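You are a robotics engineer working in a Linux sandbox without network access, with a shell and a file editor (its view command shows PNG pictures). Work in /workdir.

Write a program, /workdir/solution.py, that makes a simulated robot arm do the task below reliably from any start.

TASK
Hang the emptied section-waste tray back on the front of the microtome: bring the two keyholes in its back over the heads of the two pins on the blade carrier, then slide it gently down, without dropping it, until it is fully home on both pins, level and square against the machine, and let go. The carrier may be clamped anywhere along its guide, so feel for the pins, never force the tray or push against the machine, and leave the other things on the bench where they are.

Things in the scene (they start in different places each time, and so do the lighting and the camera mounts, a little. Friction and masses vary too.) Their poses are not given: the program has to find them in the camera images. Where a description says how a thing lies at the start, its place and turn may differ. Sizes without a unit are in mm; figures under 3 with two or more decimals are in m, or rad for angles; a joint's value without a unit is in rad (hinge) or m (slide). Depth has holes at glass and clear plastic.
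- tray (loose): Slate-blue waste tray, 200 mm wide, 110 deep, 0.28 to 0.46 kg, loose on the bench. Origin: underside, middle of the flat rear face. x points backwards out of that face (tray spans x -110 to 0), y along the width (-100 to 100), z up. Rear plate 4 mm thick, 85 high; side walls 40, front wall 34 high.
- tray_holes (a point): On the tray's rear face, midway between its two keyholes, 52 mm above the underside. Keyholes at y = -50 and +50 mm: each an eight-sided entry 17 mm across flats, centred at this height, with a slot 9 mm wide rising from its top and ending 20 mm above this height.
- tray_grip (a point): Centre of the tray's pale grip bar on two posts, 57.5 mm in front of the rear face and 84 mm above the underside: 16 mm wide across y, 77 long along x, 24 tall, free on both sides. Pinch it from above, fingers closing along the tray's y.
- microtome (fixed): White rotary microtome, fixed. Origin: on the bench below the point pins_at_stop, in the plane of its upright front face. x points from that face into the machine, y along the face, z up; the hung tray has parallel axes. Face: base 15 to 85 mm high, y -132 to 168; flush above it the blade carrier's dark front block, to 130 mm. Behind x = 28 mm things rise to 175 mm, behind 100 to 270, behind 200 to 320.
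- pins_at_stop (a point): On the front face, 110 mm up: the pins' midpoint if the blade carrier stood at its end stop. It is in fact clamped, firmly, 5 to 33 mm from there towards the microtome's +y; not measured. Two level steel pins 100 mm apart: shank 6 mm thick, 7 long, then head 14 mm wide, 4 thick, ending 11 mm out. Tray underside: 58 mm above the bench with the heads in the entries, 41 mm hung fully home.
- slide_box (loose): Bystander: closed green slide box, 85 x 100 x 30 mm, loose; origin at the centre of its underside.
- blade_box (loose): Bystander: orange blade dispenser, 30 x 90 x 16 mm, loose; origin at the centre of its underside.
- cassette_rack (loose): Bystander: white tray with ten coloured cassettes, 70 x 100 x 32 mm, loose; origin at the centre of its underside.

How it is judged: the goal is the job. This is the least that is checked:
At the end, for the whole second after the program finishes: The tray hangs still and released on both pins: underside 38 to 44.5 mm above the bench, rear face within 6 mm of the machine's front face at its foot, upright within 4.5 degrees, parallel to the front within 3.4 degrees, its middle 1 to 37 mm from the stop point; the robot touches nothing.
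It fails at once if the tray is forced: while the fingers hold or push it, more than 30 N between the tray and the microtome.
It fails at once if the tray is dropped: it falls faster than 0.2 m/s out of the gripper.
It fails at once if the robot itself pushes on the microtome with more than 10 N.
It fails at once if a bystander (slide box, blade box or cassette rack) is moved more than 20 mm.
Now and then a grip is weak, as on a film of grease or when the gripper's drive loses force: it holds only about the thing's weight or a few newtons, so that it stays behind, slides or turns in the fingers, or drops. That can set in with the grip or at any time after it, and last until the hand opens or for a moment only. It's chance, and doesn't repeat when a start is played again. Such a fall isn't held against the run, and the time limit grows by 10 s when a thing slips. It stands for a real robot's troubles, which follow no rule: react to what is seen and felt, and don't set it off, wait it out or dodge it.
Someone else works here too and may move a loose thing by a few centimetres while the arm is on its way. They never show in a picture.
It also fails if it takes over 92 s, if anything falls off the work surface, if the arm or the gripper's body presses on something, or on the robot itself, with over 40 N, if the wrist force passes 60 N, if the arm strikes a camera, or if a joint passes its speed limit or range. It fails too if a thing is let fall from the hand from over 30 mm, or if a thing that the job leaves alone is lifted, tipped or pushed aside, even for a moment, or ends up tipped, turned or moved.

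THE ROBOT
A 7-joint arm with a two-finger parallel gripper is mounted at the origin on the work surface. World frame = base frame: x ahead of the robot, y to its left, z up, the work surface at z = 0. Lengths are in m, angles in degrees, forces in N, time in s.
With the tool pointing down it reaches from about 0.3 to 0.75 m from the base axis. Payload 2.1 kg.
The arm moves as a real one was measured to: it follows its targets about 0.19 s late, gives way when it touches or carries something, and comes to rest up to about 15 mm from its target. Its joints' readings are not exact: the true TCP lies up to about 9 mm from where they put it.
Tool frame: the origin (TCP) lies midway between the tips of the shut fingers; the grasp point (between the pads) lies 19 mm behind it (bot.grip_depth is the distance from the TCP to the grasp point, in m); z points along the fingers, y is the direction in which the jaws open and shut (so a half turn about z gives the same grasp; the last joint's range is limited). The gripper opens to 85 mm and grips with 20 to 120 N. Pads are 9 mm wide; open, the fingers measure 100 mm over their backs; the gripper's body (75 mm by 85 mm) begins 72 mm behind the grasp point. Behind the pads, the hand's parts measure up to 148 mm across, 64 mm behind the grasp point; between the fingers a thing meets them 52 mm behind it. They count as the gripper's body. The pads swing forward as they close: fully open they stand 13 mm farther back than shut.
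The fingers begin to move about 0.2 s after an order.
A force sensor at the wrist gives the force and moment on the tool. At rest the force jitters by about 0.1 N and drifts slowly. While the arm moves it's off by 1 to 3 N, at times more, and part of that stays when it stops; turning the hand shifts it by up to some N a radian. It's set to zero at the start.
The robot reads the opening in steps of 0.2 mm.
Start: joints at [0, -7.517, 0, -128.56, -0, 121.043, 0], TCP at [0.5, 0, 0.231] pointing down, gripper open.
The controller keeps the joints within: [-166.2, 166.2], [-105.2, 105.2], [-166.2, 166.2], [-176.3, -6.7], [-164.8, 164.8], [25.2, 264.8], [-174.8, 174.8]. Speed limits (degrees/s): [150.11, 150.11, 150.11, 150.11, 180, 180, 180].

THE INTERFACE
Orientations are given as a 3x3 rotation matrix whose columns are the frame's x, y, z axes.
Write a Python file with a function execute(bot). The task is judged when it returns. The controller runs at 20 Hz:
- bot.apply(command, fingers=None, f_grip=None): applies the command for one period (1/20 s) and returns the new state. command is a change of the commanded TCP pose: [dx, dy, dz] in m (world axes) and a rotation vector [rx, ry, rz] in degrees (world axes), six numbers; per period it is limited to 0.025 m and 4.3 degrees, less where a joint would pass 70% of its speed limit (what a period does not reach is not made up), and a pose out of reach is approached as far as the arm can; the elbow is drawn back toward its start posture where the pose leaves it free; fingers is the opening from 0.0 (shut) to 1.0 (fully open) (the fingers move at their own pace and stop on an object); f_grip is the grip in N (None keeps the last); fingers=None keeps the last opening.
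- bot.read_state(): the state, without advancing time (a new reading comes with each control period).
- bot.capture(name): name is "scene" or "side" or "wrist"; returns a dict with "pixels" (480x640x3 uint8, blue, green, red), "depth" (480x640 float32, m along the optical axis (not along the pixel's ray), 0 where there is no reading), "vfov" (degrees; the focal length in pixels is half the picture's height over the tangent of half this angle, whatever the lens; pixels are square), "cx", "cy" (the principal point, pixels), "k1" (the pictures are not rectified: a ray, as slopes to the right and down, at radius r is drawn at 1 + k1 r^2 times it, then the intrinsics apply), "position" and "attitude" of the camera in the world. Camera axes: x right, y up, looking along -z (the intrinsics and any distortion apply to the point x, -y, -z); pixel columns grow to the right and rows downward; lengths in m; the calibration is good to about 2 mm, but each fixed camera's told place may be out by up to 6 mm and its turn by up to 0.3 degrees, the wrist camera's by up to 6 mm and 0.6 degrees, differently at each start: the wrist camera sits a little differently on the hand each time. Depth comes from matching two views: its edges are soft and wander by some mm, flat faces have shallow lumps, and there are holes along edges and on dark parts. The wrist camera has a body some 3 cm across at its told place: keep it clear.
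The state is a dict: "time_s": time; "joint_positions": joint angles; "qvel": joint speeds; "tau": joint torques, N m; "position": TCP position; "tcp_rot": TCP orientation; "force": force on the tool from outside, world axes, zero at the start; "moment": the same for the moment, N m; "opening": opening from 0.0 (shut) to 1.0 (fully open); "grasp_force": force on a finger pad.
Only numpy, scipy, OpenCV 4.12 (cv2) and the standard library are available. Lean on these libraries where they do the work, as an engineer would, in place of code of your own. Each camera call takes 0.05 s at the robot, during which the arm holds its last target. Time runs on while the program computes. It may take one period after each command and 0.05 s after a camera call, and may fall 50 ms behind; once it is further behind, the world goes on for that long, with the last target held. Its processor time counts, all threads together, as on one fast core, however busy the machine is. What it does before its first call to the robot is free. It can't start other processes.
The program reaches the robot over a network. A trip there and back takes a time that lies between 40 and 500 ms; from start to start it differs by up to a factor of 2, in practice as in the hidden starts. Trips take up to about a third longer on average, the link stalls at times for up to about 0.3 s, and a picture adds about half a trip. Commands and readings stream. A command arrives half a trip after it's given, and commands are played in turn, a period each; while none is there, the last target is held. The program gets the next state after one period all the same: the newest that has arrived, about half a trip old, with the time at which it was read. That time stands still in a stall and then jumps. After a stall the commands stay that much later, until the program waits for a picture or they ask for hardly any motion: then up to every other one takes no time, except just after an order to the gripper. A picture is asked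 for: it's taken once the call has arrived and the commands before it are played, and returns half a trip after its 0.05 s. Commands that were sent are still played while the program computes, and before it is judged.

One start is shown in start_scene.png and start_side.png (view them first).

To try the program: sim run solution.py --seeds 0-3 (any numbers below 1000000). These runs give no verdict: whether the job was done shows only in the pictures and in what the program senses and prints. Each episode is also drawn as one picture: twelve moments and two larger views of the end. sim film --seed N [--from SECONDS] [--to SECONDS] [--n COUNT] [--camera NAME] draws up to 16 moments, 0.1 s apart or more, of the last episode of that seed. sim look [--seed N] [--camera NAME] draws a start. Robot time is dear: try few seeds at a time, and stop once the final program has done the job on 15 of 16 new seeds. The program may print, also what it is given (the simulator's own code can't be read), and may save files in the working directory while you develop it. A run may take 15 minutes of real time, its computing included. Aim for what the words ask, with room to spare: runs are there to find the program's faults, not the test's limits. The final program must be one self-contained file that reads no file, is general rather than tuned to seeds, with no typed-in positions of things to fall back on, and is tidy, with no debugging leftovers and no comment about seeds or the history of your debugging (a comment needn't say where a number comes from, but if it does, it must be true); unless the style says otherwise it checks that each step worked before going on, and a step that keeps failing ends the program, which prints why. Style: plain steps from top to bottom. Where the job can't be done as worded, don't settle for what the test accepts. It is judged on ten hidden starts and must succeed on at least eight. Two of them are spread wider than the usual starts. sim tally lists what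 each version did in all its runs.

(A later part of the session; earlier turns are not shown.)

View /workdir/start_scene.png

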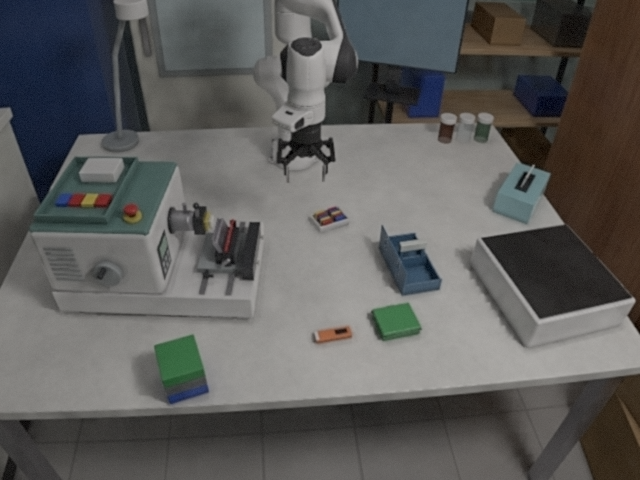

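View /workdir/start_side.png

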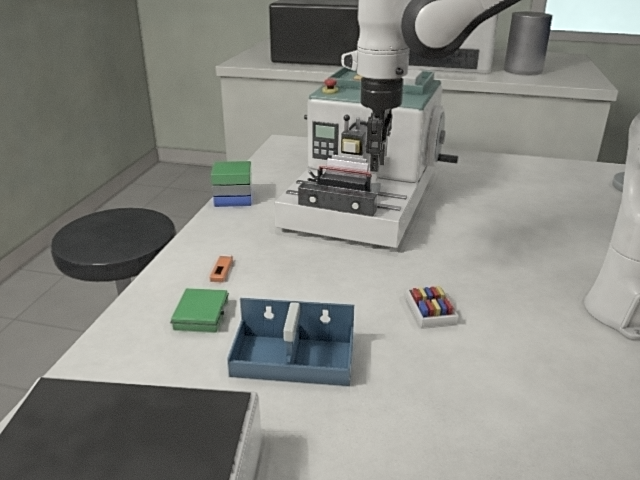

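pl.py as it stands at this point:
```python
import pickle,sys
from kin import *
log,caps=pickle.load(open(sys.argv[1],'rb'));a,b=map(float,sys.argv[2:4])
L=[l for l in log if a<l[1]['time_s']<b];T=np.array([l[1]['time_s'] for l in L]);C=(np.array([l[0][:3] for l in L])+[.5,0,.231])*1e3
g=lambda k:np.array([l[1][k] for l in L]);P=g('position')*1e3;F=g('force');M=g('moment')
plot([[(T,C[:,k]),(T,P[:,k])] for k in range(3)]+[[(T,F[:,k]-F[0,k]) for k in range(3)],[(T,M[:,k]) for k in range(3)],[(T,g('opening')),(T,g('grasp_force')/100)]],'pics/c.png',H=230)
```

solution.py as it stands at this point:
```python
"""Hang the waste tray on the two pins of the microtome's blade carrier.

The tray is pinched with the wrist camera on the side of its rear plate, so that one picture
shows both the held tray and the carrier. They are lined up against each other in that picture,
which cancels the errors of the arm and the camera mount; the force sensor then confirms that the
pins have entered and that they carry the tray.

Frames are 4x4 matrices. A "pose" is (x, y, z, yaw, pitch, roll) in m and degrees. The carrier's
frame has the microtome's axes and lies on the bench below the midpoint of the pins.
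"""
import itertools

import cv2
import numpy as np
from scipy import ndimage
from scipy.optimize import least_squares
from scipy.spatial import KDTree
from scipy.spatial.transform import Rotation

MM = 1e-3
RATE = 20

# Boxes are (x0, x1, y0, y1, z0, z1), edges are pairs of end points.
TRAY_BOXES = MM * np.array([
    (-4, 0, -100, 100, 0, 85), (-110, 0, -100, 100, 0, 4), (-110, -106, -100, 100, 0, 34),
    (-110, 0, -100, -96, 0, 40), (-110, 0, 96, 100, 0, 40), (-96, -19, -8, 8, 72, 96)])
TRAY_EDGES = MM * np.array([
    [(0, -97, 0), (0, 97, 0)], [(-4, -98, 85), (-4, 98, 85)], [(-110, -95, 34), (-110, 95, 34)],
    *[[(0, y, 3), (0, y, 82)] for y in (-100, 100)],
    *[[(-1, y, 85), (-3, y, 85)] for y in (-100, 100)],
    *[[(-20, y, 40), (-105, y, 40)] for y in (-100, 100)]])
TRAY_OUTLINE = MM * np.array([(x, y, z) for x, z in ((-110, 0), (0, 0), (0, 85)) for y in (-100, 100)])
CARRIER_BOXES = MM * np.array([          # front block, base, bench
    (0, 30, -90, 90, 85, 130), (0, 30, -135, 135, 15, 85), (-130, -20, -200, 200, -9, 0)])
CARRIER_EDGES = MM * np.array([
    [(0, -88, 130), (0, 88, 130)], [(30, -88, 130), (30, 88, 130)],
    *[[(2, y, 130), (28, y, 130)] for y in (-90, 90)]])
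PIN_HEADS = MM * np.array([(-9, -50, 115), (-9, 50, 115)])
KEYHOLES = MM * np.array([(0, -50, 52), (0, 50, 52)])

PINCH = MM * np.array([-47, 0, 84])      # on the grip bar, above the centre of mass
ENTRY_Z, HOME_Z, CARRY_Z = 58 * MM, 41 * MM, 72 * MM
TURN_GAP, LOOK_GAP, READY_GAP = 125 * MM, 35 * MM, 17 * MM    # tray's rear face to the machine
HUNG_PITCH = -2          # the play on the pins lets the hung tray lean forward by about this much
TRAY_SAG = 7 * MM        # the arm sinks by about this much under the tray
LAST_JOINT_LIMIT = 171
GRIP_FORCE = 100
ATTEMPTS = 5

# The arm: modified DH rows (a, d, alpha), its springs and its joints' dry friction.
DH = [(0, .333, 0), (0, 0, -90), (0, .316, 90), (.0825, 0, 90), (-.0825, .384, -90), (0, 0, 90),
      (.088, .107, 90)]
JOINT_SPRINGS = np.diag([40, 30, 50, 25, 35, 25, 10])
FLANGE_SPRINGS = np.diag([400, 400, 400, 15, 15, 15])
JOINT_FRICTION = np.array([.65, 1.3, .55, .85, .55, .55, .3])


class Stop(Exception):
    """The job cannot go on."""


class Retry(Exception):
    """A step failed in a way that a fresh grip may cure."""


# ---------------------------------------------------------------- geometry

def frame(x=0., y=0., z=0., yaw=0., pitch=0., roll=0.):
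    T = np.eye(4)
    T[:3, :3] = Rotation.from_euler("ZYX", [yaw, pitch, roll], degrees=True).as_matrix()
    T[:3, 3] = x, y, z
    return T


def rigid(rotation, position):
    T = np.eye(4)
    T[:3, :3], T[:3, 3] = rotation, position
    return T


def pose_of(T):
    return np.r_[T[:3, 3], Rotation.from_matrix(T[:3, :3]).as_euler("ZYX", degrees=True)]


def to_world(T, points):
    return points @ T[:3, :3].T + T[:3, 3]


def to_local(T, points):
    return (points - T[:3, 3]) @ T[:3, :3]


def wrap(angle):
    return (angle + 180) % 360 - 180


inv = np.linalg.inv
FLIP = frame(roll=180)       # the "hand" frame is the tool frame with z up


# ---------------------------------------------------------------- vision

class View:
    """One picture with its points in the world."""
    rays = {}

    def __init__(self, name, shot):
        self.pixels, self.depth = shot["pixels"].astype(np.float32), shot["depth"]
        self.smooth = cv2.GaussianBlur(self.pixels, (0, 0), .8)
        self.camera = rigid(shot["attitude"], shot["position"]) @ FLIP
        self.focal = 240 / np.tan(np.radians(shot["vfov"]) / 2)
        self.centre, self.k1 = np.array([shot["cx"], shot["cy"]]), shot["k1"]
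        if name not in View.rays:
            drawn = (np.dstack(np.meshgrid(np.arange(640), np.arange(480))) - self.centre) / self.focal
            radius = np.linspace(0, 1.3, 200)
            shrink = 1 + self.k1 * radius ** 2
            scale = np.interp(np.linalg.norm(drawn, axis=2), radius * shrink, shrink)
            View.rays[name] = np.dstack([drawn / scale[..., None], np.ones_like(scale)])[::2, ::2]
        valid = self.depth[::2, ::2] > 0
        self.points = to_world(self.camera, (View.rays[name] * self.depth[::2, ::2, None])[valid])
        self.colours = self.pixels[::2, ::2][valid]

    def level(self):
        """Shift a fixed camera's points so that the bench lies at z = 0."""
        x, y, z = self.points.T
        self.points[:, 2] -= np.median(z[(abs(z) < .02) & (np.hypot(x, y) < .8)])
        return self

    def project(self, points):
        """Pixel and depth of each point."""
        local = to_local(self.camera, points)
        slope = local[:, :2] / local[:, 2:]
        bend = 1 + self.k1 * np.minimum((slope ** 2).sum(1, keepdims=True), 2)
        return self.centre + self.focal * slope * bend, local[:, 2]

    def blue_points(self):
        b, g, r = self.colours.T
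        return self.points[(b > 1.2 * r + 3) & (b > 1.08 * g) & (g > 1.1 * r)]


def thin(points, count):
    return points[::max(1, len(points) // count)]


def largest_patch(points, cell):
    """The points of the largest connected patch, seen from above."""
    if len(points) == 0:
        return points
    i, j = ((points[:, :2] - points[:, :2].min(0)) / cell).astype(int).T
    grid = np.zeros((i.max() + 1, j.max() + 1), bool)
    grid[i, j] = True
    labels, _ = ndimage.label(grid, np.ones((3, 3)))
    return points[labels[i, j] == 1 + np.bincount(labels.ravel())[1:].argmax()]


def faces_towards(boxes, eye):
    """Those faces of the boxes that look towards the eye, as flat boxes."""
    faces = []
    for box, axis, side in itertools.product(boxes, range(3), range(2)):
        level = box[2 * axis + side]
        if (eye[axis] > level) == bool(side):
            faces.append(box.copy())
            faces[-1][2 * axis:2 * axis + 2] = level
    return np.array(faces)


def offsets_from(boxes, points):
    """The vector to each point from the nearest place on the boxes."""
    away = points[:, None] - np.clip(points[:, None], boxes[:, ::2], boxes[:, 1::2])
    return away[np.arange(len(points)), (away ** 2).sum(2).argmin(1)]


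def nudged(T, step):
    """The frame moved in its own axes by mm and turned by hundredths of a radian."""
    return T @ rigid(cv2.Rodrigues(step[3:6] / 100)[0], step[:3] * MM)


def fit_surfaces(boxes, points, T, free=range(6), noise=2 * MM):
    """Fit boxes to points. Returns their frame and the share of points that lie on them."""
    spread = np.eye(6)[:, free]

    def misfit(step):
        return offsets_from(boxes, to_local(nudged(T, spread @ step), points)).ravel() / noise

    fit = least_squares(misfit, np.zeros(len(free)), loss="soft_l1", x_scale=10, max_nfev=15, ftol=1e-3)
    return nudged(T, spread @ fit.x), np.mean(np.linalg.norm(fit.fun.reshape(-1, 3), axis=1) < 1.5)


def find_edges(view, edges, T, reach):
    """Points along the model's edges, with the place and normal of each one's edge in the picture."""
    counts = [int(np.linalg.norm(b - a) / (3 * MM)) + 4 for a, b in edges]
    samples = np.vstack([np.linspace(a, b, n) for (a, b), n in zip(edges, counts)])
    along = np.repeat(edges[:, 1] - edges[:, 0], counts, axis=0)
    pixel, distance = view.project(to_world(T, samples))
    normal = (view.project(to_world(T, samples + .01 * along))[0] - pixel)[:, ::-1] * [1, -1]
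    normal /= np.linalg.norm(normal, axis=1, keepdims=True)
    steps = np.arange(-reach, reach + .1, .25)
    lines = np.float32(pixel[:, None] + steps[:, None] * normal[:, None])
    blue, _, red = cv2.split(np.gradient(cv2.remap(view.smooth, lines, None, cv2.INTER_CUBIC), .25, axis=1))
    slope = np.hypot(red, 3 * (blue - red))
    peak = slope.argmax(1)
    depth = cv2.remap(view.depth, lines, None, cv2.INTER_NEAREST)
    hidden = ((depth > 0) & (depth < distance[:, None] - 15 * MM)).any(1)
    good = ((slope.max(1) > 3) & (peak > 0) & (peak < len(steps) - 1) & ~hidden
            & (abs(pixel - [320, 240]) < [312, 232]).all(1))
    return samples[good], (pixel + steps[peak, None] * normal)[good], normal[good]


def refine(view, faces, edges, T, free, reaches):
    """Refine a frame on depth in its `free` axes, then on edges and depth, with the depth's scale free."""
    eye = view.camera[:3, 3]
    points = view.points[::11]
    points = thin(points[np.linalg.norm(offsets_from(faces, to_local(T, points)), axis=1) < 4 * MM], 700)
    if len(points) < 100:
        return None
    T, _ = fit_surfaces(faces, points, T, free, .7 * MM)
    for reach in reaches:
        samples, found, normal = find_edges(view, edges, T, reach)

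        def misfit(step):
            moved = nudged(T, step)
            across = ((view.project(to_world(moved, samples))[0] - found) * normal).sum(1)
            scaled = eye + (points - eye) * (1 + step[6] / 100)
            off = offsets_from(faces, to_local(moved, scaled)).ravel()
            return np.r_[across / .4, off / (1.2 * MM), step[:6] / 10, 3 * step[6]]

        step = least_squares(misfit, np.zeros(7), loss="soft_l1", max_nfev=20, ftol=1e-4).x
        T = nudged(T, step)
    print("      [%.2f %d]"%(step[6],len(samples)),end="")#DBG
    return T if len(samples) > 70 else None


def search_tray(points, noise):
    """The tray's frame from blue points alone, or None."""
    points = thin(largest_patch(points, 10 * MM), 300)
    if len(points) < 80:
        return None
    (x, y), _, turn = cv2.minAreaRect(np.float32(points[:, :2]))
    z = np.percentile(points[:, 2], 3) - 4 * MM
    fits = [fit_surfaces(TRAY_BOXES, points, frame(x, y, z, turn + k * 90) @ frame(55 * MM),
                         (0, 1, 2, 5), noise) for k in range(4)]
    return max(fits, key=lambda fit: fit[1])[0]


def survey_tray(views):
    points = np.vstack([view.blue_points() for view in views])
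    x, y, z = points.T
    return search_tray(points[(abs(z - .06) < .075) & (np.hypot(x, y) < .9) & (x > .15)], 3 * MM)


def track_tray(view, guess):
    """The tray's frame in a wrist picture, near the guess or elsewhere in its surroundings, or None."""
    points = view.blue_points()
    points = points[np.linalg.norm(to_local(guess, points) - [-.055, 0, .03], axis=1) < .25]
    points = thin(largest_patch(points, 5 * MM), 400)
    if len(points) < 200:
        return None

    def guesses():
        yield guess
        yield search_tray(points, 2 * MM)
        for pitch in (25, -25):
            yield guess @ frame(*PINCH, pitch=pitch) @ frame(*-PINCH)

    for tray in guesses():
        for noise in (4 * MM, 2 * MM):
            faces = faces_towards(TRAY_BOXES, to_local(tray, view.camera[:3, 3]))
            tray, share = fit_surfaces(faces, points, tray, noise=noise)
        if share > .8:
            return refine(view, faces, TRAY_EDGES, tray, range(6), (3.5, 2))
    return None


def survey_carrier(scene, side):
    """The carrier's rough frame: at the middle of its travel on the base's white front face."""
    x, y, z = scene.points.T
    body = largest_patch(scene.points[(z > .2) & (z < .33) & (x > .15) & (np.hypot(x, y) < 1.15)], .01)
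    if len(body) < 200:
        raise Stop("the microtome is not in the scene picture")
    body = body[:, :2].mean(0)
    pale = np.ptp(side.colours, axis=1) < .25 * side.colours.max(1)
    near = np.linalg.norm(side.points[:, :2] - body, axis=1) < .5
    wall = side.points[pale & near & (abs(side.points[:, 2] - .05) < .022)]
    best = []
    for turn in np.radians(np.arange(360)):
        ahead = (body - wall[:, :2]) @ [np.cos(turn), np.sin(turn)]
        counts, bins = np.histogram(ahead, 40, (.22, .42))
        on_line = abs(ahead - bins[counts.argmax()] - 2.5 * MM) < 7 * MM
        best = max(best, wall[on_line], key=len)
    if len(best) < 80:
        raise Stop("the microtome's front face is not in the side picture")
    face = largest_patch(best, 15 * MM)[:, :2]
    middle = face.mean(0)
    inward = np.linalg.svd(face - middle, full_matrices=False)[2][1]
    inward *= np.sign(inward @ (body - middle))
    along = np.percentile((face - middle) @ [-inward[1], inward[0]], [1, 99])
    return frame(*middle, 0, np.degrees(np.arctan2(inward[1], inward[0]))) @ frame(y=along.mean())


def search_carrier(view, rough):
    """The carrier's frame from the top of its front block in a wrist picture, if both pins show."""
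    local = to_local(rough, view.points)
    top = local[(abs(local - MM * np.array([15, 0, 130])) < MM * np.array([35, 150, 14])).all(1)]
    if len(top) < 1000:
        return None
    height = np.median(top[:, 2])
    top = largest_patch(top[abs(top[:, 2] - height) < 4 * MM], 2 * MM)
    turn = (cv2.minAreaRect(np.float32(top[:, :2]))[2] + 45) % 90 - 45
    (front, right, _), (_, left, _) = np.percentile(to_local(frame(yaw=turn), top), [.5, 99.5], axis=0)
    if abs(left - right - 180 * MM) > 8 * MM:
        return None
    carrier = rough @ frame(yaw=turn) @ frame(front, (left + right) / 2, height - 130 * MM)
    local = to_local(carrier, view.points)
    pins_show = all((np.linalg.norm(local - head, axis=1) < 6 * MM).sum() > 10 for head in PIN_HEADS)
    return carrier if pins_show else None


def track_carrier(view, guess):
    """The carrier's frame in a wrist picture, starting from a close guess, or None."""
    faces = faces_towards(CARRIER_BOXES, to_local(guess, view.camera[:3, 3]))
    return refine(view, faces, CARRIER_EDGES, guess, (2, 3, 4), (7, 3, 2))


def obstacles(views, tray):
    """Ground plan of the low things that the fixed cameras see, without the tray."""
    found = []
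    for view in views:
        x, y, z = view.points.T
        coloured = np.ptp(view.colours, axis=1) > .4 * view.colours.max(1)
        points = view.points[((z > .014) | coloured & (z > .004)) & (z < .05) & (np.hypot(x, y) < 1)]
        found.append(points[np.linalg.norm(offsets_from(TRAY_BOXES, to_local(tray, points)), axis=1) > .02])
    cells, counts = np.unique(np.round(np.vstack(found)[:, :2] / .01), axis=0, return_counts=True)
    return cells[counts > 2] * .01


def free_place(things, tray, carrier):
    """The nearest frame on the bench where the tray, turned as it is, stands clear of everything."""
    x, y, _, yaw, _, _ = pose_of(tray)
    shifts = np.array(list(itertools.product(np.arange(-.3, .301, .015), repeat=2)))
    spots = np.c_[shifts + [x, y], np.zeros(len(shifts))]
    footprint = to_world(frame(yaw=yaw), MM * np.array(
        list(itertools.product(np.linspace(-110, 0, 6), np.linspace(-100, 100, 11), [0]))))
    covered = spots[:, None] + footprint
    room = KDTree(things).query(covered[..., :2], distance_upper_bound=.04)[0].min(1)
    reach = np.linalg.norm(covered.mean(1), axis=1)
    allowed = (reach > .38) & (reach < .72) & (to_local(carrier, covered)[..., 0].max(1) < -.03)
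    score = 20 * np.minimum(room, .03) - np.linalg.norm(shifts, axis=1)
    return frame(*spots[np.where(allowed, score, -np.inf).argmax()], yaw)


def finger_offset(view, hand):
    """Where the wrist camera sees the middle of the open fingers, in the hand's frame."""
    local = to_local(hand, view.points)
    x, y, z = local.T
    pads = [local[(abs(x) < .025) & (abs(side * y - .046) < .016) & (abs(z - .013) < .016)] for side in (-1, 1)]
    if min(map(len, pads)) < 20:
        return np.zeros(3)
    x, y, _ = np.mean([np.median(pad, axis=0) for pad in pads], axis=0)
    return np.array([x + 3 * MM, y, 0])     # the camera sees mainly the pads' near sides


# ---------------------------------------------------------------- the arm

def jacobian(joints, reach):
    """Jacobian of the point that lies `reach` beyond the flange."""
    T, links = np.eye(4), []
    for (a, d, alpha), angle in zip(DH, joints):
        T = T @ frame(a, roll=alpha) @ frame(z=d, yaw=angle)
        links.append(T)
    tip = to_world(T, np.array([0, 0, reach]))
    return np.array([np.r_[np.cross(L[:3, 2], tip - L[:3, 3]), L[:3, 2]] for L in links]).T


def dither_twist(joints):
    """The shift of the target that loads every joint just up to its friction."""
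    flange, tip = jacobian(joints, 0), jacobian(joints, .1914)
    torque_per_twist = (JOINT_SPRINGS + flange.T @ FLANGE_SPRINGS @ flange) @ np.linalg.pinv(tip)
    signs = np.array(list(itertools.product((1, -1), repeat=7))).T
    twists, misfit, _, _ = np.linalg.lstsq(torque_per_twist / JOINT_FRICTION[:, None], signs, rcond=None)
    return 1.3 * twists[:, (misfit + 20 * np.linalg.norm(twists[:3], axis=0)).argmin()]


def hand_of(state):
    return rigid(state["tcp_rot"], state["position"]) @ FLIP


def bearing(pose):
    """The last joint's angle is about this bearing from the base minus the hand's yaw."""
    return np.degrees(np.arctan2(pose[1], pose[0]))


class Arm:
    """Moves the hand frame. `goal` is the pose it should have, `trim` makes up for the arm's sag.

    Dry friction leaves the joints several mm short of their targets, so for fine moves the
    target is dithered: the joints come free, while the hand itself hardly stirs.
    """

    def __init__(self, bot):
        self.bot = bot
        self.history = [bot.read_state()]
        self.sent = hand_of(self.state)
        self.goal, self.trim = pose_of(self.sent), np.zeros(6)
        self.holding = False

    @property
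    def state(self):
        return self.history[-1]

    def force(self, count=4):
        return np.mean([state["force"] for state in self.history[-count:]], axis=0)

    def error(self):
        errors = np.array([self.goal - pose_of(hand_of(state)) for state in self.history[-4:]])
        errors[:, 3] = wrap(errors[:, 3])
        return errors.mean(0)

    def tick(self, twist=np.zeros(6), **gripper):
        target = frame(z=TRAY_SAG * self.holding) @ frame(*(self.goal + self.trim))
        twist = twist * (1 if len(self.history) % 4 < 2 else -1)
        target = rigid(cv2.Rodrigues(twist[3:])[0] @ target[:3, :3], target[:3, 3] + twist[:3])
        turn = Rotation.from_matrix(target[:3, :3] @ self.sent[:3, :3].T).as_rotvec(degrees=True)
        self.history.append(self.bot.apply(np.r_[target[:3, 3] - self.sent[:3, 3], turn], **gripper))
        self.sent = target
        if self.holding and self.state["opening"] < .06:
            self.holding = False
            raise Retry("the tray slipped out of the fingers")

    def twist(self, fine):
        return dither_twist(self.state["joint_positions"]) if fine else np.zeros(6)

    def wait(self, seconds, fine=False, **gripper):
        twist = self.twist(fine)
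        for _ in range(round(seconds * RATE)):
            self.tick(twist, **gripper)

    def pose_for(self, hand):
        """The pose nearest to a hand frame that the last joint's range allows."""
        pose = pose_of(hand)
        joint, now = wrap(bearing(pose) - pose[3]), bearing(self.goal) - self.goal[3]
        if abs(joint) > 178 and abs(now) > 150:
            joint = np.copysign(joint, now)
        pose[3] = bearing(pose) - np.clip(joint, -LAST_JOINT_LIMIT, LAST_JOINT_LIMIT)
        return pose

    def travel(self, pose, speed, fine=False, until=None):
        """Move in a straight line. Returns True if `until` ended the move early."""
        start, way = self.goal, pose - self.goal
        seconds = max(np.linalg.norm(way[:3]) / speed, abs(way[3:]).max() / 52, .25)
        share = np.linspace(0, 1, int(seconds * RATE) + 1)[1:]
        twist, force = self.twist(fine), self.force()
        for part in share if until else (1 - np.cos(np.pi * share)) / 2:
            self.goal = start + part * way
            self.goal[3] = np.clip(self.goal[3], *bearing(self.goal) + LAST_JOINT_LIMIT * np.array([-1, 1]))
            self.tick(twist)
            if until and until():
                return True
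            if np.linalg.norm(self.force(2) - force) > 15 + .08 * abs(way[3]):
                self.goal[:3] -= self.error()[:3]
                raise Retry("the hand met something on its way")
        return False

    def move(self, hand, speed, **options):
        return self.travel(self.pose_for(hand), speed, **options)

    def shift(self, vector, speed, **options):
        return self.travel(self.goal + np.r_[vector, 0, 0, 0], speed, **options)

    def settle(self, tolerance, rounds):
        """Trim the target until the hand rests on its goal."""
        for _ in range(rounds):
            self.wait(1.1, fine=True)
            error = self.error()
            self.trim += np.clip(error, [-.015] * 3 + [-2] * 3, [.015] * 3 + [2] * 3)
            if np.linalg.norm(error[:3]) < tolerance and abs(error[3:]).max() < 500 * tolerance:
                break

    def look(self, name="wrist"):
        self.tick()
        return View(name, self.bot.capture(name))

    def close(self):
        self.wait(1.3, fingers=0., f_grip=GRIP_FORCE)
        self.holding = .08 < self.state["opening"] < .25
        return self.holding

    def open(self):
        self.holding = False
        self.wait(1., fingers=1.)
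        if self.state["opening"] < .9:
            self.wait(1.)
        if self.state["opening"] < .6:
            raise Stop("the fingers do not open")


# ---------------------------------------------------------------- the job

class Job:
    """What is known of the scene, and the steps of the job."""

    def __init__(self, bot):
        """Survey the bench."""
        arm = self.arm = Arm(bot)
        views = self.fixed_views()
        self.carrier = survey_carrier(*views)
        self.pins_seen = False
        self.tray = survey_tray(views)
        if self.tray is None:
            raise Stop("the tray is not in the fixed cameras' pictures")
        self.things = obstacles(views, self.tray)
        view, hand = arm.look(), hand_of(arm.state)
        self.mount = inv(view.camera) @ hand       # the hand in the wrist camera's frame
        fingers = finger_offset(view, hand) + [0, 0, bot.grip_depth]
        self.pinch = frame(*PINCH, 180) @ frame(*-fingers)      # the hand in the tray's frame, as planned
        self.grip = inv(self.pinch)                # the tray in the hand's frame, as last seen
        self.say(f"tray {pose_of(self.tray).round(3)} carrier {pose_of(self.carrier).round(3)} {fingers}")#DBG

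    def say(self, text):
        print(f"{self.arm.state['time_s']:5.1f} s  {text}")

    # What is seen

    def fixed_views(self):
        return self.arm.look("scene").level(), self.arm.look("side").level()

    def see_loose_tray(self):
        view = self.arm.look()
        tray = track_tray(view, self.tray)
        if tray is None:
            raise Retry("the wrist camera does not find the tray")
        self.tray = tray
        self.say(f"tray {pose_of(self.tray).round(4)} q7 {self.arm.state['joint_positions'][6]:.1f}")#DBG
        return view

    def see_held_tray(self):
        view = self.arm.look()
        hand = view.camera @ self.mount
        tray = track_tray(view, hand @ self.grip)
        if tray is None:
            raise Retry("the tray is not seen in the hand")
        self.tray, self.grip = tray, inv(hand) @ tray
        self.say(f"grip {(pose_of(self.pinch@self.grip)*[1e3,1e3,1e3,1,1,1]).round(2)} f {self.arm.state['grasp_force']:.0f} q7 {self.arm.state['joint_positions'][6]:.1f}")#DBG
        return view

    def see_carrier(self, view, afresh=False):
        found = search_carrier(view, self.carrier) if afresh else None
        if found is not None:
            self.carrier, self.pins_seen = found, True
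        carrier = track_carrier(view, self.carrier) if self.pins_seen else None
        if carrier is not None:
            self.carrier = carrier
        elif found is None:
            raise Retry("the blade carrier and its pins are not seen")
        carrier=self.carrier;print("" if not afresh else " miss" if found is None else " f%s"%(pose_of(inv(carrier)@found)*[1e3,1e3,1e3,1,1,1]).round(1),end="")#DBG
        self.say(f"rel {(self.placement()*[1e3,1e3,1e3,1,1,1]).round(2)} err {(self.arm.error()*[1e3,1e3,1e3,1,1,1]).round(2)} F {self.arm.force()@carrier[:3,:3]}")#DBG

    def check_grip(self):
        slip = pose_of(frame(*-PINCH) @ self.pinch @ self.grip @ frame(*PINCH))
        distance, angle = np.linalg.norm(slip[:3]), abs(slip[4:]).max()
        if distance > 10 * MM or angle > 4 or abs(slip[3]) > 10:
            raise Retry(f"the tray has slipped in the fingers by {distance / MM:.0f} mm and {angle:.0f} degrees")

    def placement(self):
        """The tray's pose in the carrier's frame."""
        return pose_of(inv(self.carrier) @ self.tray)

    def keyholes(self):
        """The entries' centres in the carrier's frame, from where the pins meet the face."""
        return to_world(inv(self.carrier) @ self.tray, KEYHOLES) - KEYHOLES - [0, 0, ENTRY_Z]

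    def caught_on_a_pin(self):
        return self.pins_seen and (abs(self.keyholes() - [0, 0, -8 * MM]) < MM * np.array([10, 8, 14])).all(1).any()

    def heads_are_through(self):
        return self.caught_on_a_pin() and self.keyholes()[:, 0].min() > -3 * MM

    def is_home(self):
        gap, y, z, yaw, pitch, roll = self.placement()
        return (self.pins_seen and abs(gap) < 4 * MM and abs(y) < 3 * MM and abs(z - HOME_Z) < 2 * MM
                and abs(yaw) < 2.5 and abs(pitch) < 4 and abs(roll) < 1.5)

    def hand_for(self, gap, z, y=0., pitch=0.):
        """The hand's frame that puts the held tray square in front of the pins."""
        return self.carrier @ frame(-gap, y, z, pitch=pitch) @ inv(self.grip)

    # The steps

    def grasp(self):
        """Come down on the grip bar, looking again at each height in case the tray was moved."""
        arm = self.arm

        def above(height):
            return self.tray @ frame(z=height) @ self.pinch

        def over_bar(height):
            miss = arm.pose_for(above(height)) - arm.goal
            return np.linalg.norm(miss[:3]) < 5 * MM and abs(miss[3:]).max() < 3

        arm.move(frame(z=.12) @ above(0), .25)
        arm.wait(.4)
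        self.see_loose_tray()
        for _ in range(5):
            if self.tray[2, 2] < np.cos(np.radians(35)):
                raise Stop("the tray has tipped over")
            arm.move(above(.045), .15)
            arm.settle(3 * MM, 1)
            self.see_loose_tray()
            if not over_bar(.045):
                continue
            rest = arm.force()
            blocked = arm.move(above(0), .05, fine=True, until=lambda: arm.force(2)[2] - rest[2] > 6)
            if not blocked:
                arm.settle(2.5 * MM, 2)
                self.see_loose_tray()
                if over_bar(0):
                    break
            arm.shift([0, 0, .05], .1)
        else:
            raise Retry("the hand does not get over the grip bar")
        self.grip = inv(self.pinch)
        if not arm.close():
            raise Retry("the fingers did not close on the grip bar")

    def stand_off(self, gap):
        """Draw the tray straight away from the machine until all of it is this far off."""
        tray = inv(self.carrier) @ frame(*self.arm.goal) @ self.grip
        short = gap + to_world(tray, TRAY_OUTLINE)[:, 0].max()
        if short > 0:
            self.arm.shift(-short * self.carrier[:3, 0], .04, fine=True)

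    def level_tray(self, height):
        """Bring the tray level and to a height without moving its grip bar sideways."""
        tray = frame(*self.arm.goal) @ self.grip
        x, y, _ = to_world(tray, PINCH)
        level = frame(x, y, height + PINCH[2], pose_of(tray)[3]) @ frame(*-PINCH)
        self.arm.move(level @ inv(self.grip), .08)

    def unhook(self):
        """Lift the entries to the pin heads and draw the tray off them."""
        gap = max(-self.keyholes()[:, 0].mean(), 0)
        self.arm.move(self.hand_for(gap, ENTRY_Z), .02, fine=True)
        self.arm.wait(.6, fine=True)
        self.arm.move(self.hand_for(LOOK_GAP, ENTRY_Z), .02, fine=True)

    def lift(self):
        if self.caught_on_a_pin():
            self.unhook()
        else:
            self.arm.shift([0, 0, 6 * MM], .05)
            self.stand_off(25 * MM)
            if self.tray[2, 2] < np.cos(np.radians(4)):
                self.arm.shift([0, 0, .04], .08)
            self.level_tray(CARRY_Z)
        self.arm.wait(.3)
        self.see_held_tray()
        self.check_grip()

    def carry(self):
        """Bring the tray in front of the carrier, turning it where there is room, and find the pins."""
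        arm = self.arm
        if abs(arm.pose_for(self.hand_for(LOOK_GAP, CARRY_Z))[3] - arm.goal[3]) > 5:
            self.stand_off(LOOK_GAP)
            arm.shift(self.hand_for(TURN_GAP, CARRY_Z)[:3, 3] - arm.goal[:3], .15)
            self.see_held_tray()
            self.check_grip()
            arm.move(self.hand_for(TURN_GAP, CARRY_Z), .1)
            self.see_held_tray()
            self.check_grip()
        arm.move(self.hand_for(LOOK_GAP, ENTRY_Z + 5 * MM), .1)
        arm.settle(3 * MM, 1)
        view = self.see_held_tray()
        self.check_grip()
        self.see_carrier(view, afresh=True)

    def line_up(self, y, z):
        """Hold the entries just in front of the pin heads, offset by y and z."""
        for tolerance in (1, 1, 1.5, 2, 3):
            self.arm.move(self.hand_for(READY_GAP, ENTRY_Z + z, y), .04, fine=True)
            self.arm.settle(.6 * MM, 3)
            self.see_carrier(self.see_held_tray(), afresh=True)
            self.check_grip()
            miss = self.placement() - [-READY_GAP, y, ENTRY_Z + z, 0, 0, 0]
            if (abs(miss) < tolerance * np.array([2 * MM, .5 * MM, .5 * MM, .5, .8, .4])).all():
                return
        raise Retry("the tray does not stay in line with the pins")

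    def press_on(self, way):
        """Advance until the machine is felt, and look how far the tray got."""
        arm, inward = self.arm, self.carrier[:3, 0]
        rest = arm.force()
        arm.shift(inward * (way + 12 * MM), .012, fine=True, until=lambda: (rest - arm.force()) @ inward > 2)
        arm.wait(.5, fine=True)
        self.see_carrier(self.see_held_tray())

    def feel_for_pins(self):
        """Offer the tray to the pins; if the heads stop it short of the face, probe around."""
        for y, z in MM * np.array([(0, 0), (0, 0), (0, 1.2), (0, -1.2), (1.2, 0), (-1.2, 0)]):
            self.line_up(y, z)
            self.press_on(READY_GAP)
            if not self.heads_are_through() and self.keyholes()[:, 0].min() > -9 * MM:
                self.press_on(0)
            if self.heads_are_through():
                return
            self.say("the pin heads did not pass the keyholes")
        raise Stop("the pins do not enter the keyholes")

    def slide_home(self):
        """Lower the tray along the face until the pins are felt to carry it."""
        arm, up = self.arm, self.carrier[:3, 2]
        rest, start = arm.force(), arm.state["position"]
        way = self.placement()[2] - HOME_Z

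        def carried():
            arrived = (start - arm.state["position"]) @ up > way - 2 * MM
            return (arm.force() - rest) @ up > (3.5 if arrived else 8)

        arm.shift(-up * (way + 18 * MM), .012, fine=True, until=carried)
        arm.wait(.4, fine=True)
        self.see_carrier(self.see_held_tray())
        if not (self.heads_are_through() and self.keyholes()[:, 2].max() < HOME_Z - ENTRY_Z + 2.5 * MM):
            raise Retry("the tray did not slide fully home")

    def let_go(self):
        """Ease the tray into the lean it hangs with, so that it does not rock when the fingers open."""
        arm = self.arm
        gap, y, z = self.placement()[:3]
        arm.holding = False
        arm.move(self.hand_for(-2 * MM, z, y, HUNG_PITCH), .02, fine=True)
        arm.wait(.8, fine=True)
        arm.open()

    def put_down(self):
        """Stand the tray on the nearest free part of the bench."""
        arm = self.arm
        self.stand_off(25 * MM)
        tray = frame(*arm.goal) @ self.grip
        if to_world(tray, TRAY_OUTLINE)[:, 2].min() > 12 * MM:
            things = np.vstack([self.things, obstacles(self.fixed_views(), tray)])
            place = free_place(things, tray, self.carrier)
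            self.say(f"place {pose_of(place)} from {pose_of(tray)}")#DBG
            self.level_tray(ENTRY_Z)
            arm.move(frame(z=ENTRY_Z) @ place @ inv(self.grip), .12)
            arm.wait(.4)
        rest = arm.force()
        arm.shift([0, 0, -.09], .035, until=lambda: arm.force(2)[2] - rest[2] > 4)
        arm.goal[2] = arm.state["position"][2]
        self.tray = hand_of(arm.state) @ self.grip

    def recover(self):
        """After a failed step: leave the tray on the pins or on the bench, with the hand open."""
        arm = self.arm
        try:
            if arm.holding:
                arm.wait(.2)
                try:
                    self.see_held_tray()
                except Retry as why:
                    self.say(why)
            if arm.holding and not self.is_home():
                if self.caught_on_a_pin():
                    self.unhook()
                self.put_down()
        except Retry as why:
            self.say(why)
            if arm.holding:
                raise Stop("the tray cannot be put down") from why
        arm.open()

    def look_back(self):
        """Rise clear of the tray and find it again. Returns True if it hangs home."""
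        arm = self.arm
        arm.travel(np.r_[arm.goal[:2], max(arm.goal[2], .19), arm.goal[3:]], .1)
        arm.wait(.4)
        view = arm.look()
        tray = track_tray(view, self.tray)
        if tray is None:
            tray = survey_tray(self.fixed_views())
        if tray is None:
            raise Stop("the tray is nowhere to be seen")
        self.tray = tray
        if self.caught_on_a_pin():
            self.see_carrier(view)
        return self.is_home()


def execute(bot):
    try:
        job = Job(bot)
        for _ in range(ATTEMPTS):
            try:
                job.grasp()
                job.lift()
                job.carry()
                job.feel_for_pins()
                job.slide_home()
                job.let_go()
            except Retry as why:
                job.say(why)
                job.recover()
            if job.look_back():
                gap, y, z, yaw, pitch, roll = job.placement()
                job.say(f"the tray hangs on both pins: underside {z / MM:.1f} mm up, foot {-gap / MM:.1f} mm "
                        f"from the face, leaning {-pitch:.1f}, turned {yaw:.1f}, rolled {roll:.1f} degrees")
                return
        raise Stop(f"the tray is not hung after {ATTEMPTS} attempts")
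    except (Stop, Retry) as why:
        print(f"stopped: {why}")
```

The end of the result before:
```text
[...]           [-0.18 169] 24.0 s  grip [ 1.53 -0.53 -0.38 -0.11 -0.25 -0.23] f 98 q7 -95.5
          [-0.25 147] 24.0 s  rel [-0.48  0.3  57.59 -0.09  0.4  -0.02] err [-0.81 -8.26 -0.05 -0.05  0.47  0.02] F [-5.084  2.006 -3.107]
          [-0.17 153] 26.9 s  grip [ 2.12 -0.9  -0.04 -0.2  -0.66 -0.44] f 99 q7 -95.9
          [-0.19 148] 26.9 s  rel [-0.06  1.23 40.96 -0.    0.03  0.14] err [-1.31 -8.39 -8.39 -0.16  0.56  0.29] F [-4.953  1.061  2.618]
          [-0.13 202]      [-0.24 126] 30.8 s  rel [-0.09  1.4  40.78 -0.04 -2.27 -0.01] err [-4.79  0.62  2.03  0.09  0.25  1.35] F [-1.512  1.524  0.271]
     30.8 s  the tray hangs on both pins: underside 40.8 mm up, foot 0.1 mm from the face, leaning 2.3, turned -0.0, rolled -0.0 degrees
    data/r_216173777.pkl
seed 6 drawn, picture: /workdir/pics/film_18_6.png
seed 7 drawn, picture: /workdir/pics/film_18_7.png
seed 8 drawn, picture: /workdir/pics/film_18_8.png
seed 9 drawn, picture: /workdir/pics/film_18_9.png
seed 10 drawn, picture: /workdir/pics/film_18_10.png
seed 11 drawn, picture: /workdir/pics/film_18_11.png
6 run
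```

```bash
cd /workdir; python3 - <<'E'
s=open('solution.py').read()
def rep(a,b):
    global s
    assert s.count(a)==1,a
    s=s.replace(a,b)
rep('''"""The carrier's frame from the top of its front block in a wrist picture, if both pins show."""''',
    '''"""The carrier's frame from the top of its front block in a wrist picture, and whether all of it shows."""''')
rep("""    if len(top) < 1000:
        return None
""","""    if len(top) < 500:
        return rough, False
""")
rep("""    if abs(left - right - 180 * MM) > 8 * MM:
        return None
""","""    if left - right < 100 * MM:
        return rough, False
""")
rep("    return carrier if pins_show else None\n","    return carrier, pins_show and abs(left - right - 180 * MM) < 5 * MM\n")
rep(s[s.index("    def see_carrier"):s.index('        self.say(f"rel')],'''    def see_carrier(self, view):
        carrier = track_carrier(view, self.carrier)
        if carrier is None:
            raise Retry("the blade carrier is not seen")
        self.carrier = carrier
''')
rep("""        arm.move(self.hand_for(LOOK_GAP, ENTRY_Z + 5 * MM), .1)
        arm.settle(3 * MM, 1)
        view = self.see_held_tray()
        self.check_grip()
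        self.see_carrier(view, afresh=True)
""","""        for _ in range(4):
            arm.move(self.hand_for(LOOK_GAP, ENTRY_Z + 5 * MM), .1)
            arm.settle(3 * MM, 1)
            view = self.see_held_tray()
            self.check_grip()
            self.carrier, self.pins_seen = search_carrier(view, self.carrier)
            if self.pins_seen:
                refined = track_carrier(view, self.carrier)
                self.carrier = self.carrier if refined is None else refined
                self.say(f"first {(self.placement()*[1e3,1e3,1e3,1,1,1]).round(2)}")#DBG
                return
        raise Retry("the blade carrier and its pins are not seen")
""")
rep("""            self.see_carrier(self.see_held_tray(), afresh=True)
            self.check_grip()
""","""            view = self.see_held_tray()
            self.check_grip()
            found, complete = search_carrier(view, self.carrier)
            if complete:
                self.carrier = found
            self.see_carrier(view)
""")
rep("""    def check_grip(self):
""","""    def check_grip(self):
        if max(state["grasp_force"] for state in self.arm.history[-6:]) < GRIP_FORCE / 3:
            raise Retry("the grip has lost its force")
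""")
open('solution.py','w').write(s)
E
cat > inj.py <<'E'

# dev only: fault injection
def inject(method, delay, opening, hold):
    orig=getattr(Job,method); st=dict(n=None,used=False)
    def m(self,*a,**k):
        if not st['used']: st['used']=True; st['n']=0
        return orig(self,*a,**k)
    setattr(Job,method,m)
    ap=Rec.apply
    def apply(s,c,**k):
        if st['n'] is not None:
            st['n']+=1
            if k.get('fingers')==1.: st['n']=None
            elif st['n']==int(delay*20): k['fingers']=opening; print('INJECT',s.log[-1][1]['time_s'])
            elif st['n']==int((delay+hold)*20): k['fingers']=0.; st['n']=None
        return ap(s,c,**k)
    Rec.apply=apply
E
t(){ (cat solution.py rec.py inj.py; echo "$2") > run_$1.py; sim run run_$1.py --seeds $3 > o_$1.txt 2>&1; sed 's/ *\[[-0-9.]* [0-9]*\]//g' o_$1.txt | cut -c1-170; }
t a 'inject("carry",0.8,.26,.4)' 7; t b 'inject("line_up",1.5,.26,.4)' 2; t c 'inject("press_on",0.85,.26,.4)' 9
python3 pl.py data/r_216093401.pkl 5 33
```

View /workdir/pics/c.png

```text
seed 7: ran (47.62 s, 2.01 s of it while the program computed)
  peaks (forces smoothed over 0.04 s; joint_speed as a share of its limit): {'wrist_N': 9.45, 'joint_speed': 0.45}
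  printed:
      0.8 s  tray [   0.554    0.23     0.006 -168.13     0.       0.   ] carrier [  0.474  -0.199   0.    -95.84    0.      0.   ] [-0.    -0.     0.019]
  2.7 s  tray [   0.563    0.22     0.002 -166.286    0.961    0.103] q7 11.0
  4.6 s  tray [   0.561    0.22     0.002 -166.188    1.008    0.181] q7 9.1
  7.0 s  tray [   0.561    0.219    0.002 -166.185    1.014    0.187] q7 8.2
  9.9 s  grip [-0.15 -0.03 -0.98 -0.04 -0.03 -0.13] f 98 q7 8.1
    INJECT 11.0167
     12.2 s  the tray slipped out of the fingers
 16.7 s  tray [   0.493    0.093    0.002 -178.586    0.911   -0.028] q7 8.1
 18.7 s  tray [   0.492    0.093    0.002 -178.557    0.86    -0.002] q7 9.1
 21.1 s  tray [   0.491    0.093    0.002 -178.535    0.962    0.055] q7 9.1
 24.0 s  grip [ 0.22  0.35 -1.08  0.11  0.07  0.02] f 98 q7 9.1
 25.1 s  grip [ 0.21  0.34 -1.06  0.12  0.08 -0.03] f 98 q7 0.0
 27.1 s  grip [ 0.11  0.23 -0.99  0.19  0.13 -0.12] f 98 q7 -78.6
 29.4 s  grip [ 0.13  0.19 -1.03  0.13  0.1  -0.02] f 98 q7 -97.2
 29.4 s  first [-44.99  -1.33  61.64  -0.94   0.14  -1.05]
 31.7 s  grip [-0.02  0.15 -1.12  0.11  0.19 -0.08] f 98 q7 -101.7
 31.7 s  rel [-17.94   1.24  57.73   0.02   0.35  -0.01] err [-0.27 -0.31  0.17 -0.03  0.12  0.01] F [-0.623 -3.407 -3.154]
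 34.6 s  grip [ 0.04  0.15 -1.07  0.12  0.14 -0.03] f 98 q7 -101.4
 34.6 s  rel [-17.63   0.14  57.88   0.08   0.04   0.08] err [-0.07 -0.45 -0.03 -0.05  0.12  0.04] F [-0.807 -3.476 -3.075]
 37.8 s  grip [-0.05  0.15 -1.07  0.08  0.21 -0.06] f 98 q7 -103.5
 37.8 s  rel [ 0.78  0.5  56.75 -0.77  0.15 -0.19] err [-0.54 -9.31  0.42  0.    0.2  -0.15] F [-5.27  -2.979 -3.047]
 40.8 s  grip [ 0.13 -0.15 -0.84  0.03  0.06 -0.18] f 99 q7 -103.6
 40.8 s  rel [ 0.01  1.03 41.18 -0.04 -0.01  0.09] err [-0.95 -9.35 -8.99 -0.08  0.29  0.1 ] F [-5.468 -4.735  3.14 ]
 45.8 s  rel [ 0.95  1.62 40.59 -0.55 -2.24  0.03] err [-4.67  4.25  2.64  0.7  -0.72  1.23] F [-0.544 -3.287  0.308]
     45.8 s  the tray hangs on both pins: underside 40.6 mm up, foot -0.9 mm from the face, leaning 2.2, turned -0.6, rolled 0.0 degrees
    data/r_216321928.pkl
seed 7 drawn, picture: /workdir/pics/film_19_7.png
1 run
seed 2: ran (51.16 s, 2.04 s of it while the program computed)
  peaks (forces smoothed over 0.04 s; joint_speed as a share of its limit): {'wrist_N': 6.52, 'joint_speed': 0.63}; upsets: ['tray was moved 19 mm at 1.7 s']
  printed:
      0.6 s  tray [  0.492   0.206   0.003 145.288   0.      0.   ] carrier [  0.657  -0.126   0.    -98.499   0.      0.   ] [0.004 0.002 0.019]
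  2.0 s  tray [  0.518   0.201   0.001 146.721   0.528  -0.591] q7 53.0
  3.9 s  tray [  0.517   0.2     0.    146.782   0.58   -0.607] q7 52.3
  6.3 s  tray [  0.517   0.199  -0.    146.8     0.617  -0.53 ] q7 51.7
  9.2 s  grip [ 0.5  -0.37 -0.7  -0.08 -0.   -0.12] f 99 q7 51.7
 10.9 s  grip [ 0.58 -0.38 -0.67 -0.07 -0.07 -0.21] f 99 q7 38.1
 13.4 s  grip [ 0.56 -0.59 -0.6  -0.   -0.11 -0.24] f 99 q7 -69.4
 15.8 s  grip [ 0.5  -0.67 -0.66 -0.06 -0.07 -0.23] f 99 q7 -84.2
 15.8 s  first [-42.34  -4.16  60.34   0.08   0.56  -1.24]
    INJECT 17.5167
     18.4 s  the tray slipped out of the fingers
 21.5 s  tray [  0.666  -0.116   0.016 -97.266   2.822  -8.561] q7 -89.3
 23.5 s  tray [  0.666  -0.116   0.016 -97.107   2.569  -8.521] q7 -90.7
 27.0 s  tray [  0.666  -0.116   0.016 -97.078   2.645  -8.573] q7 -91.5
 30.3 s  grip [-0.25 -0.65  0.34 -0.19 -0.16 -0.13] f 98 q7 -89.1
 31.9 s  grip [-0.18 -0.68  0.4  -0.17 -0.22 -0.12] f 98 q7 -85.8
 31.9 s  first [-37.31  -1.86  61.63  -0.07   0.49  -0.66]
 36.1 s  grip [-0.04 -0.69  0.49 -0.16 -0.3  -0.16] f 98 q7 -87.3
 36.1 s  rel [-16.8    0.8   58.08   0.18  -0.25  -0.07] err [-0.09  0.14  0.16 -0.19 -0.2  -0.06] F [-2.143 -0.848 -3.572]
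 38.9 s  grip [-0.08 -0.69  0.45 -0.15 -0.28 -0.18] f 98 q7 -87.4
 38.9 s  rel [-17.06  -0.01  57.77  -0.     0.03  -0.02] err [-0.08 -0.07 -0.    0.    0.09  0.  ] F [-2.193 -1.068 -3.678]
 42.0 s  grip [-0.29 -0.69  0.4  -0.18 -0.14 -0.16] f 98 q7 -89.4
 42.0 s  rel [-0.74  0.07 57.55 -0.03  0.54 -0.06] err [-1.26 -9.85 -0.18  0.03  0.45 -0.08] F [-5.755 -1.01  -3.335]
 45.3 s  grip [ 0.55 -0.96  0.89 -0.19 -0.68 -0.34] f 99 q7 -89.6
 45.3 s  rel [-0.16 -0.24 40.82  0.01  0.07  0.05] err [ -0.69 -10.42 -10.8   -0.05   0.69   0.17] F [-5.597 -2.079  2.226]
 49.4 s  rel [-0.29  0.22 40.94 -0.14 -2.33  0.01] err [-4.33 -0.59 -1.19  0.2   0.59  1.25] F [-2.238 -0.867  0.219]
     49.4 s  the tray hangs on both pins: underside 40.9 mm up, foot 0.3 mm from the face, leaning 2.3, turned -0.1, rolled 0.0 degrees
    data/r_216456740.pkl
seed 2 drawn, picture: /workdir/pics/film_20_2.png
1 run
seed 9: ran (53.99 s, 2.8 s of it while the program computed)
  peaks (forces smoothed over 0.04 s; joint_speed as a share of its limit): {'wrist_N': 6.63, 'joint_speed': 0.49}; upsets: ['tray was moved 22 mm at 2.0 s']
  printed:
      0.7 s  tray [  0.585   0.14    0.004 150.721   0.      0.   ] carrier [  0.554  -0.071   0.    -85.479   0.      0.   ] [-0.001  0.003  0.019]
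  2.1 s  tray [  0.572   0.121   0.003 151.334   0.496  -0.183] q7 38.9
  4.1 s  tray [  0.571   0.121   0.003 151.365   0.355  -0.25 ] q7 38.6
  6.5 s  tray [  0.571   0.121   0.003 151.375   0.38   -0.183] q7 37.9
  9.5 s  grip [-0.04 -0.52 -1.16 -0.21 -0.14  0.01] f 98 q7 37.8
 10.3 s  grip [-0.01 -0.49 -1.04 -0.17 -0.11 -0.09] f 98 q7 37.8
 13.1 s  grip [-0.09 -0.72 -0.99 -0.1  -0.14 -0.16] f 98 q7 -77.0
 15.5 s  grip [-0.09 -0.78 -1.04 -0.18 -0.17 -0.12] f 98 q7 -93.3
 15.5 s  first [-44.56  -2.5   57.74  -1.32   0.56  -1.47]
 18.8 s  grip [-0.07 -0.79 -1.06 -0.18 -0.19 -0.11] f 98 q7 -97.3
 18.8 s  rel [-18.19   0.84  58.37   0.09   0.47   0.04] err [ 0.02 -0.45 -0.01 -0.1   0.24  0.04] F [-3.77  -2.069 -4.309]
 21.7 s  grip [-0.05 -0.81 -1.04 -0.18 -0.2  -0.09] f 98 q7 -96.6
 21.7 s  rel [-17.17   0.1   58.17  -0.03   0.06   0.06] err [-0.23 -0.06  0.03  0.03 -0.03  0.01] F [-3.726 -2.086 -4.422]
    INJECT 22.975
     23.9 s  the tray slipped out of the fingers
 27.1 s  tray [  0.556  -0.07    0.004 -87.15   -0.669   0.486] q7 -95.4
 29.1 s  tray [  0.555  -0.069   0.003 -87.103  -0.577   0.436] q7 -93.9
 31.5 s  tray [  0.555  -0.068   0.003 -86.999  -0.541   0.387] q7 -93.9
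 35.0 s  grip [-1.24 -0.65 -1.44  0.05  0.1  -0.12] f 98 q7 -93.1
 36.8 s  grip [-1.24 -0.7  -1.39  0.05  0.13 -0.16] f 98 q7 -94.0
 36.8 s  first [-36.07  -2.67  60.51  -0.14   0.28  -0.71]
 39.9 s  grip [-1.21 -0.66 -1.44  0.04  0.09 -0.09] f 98 q7 -96.0
 39.9 s  rel [-16.72   0.73  58.14   0.1   -0.03   0.08] err [ 0.06  0.34 -0.05 -0.12 -0.03  0.02] F [-3.706 -2.061 -4.568]
 41.7 s  grip [-1.22 -0.69 -1.46  0.05  0.1  -0.14] f 98 q7 -96.0
 41.7 s  rel [-16.87   0.31  58.04   0.07   0.1   -0.04] err [-0.26  0.28  0.03 -0.07 -0.    0.01] F [-3.894 -2.07  -4.397]
 45.1 s  grip [-1.41 -0.73 -1.47 -0.    0.24 -0.09] f 98 q7 -98.0
 45.1 s  rel [-0.26  0.45 57.55 -0.04  0.26 -0.09] err [ 0.77 -8.56  0.32  0.    0.15 -0.08] F [-7.44  -1.735 -4.164]
 48.2 s  grip [-0.95 -1.01 -1.19 -0.1  -0.13 -0.3 ] f 99 q7 -98.3
 48.2 s  rel [-0.13  0.94 41.07 -0.05  0.06  0.02] err [ 0.83 -9.   -8.7  -0.07  0.33  0.15] F [-7.818 -3.039  1.139]
 52.2 s  rel [-0.12  1.47 40.79 -0.11 -2.46 -0.01] err [-6.33  0.76 -0.84  0.44 -0.23  1.51] F [-3.572 -2.051  0.088]
     52.2 s  the tray hangs on both pins: underside 40.8 mm up, foot 0.1 mm from the face, leaning 2.5, turned -0.1, rolled -0.0 degrees
    data/r_216635568.pkl
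seed 9 drawn, picture: /workdir/pics/film_21_9.png
1 run
```

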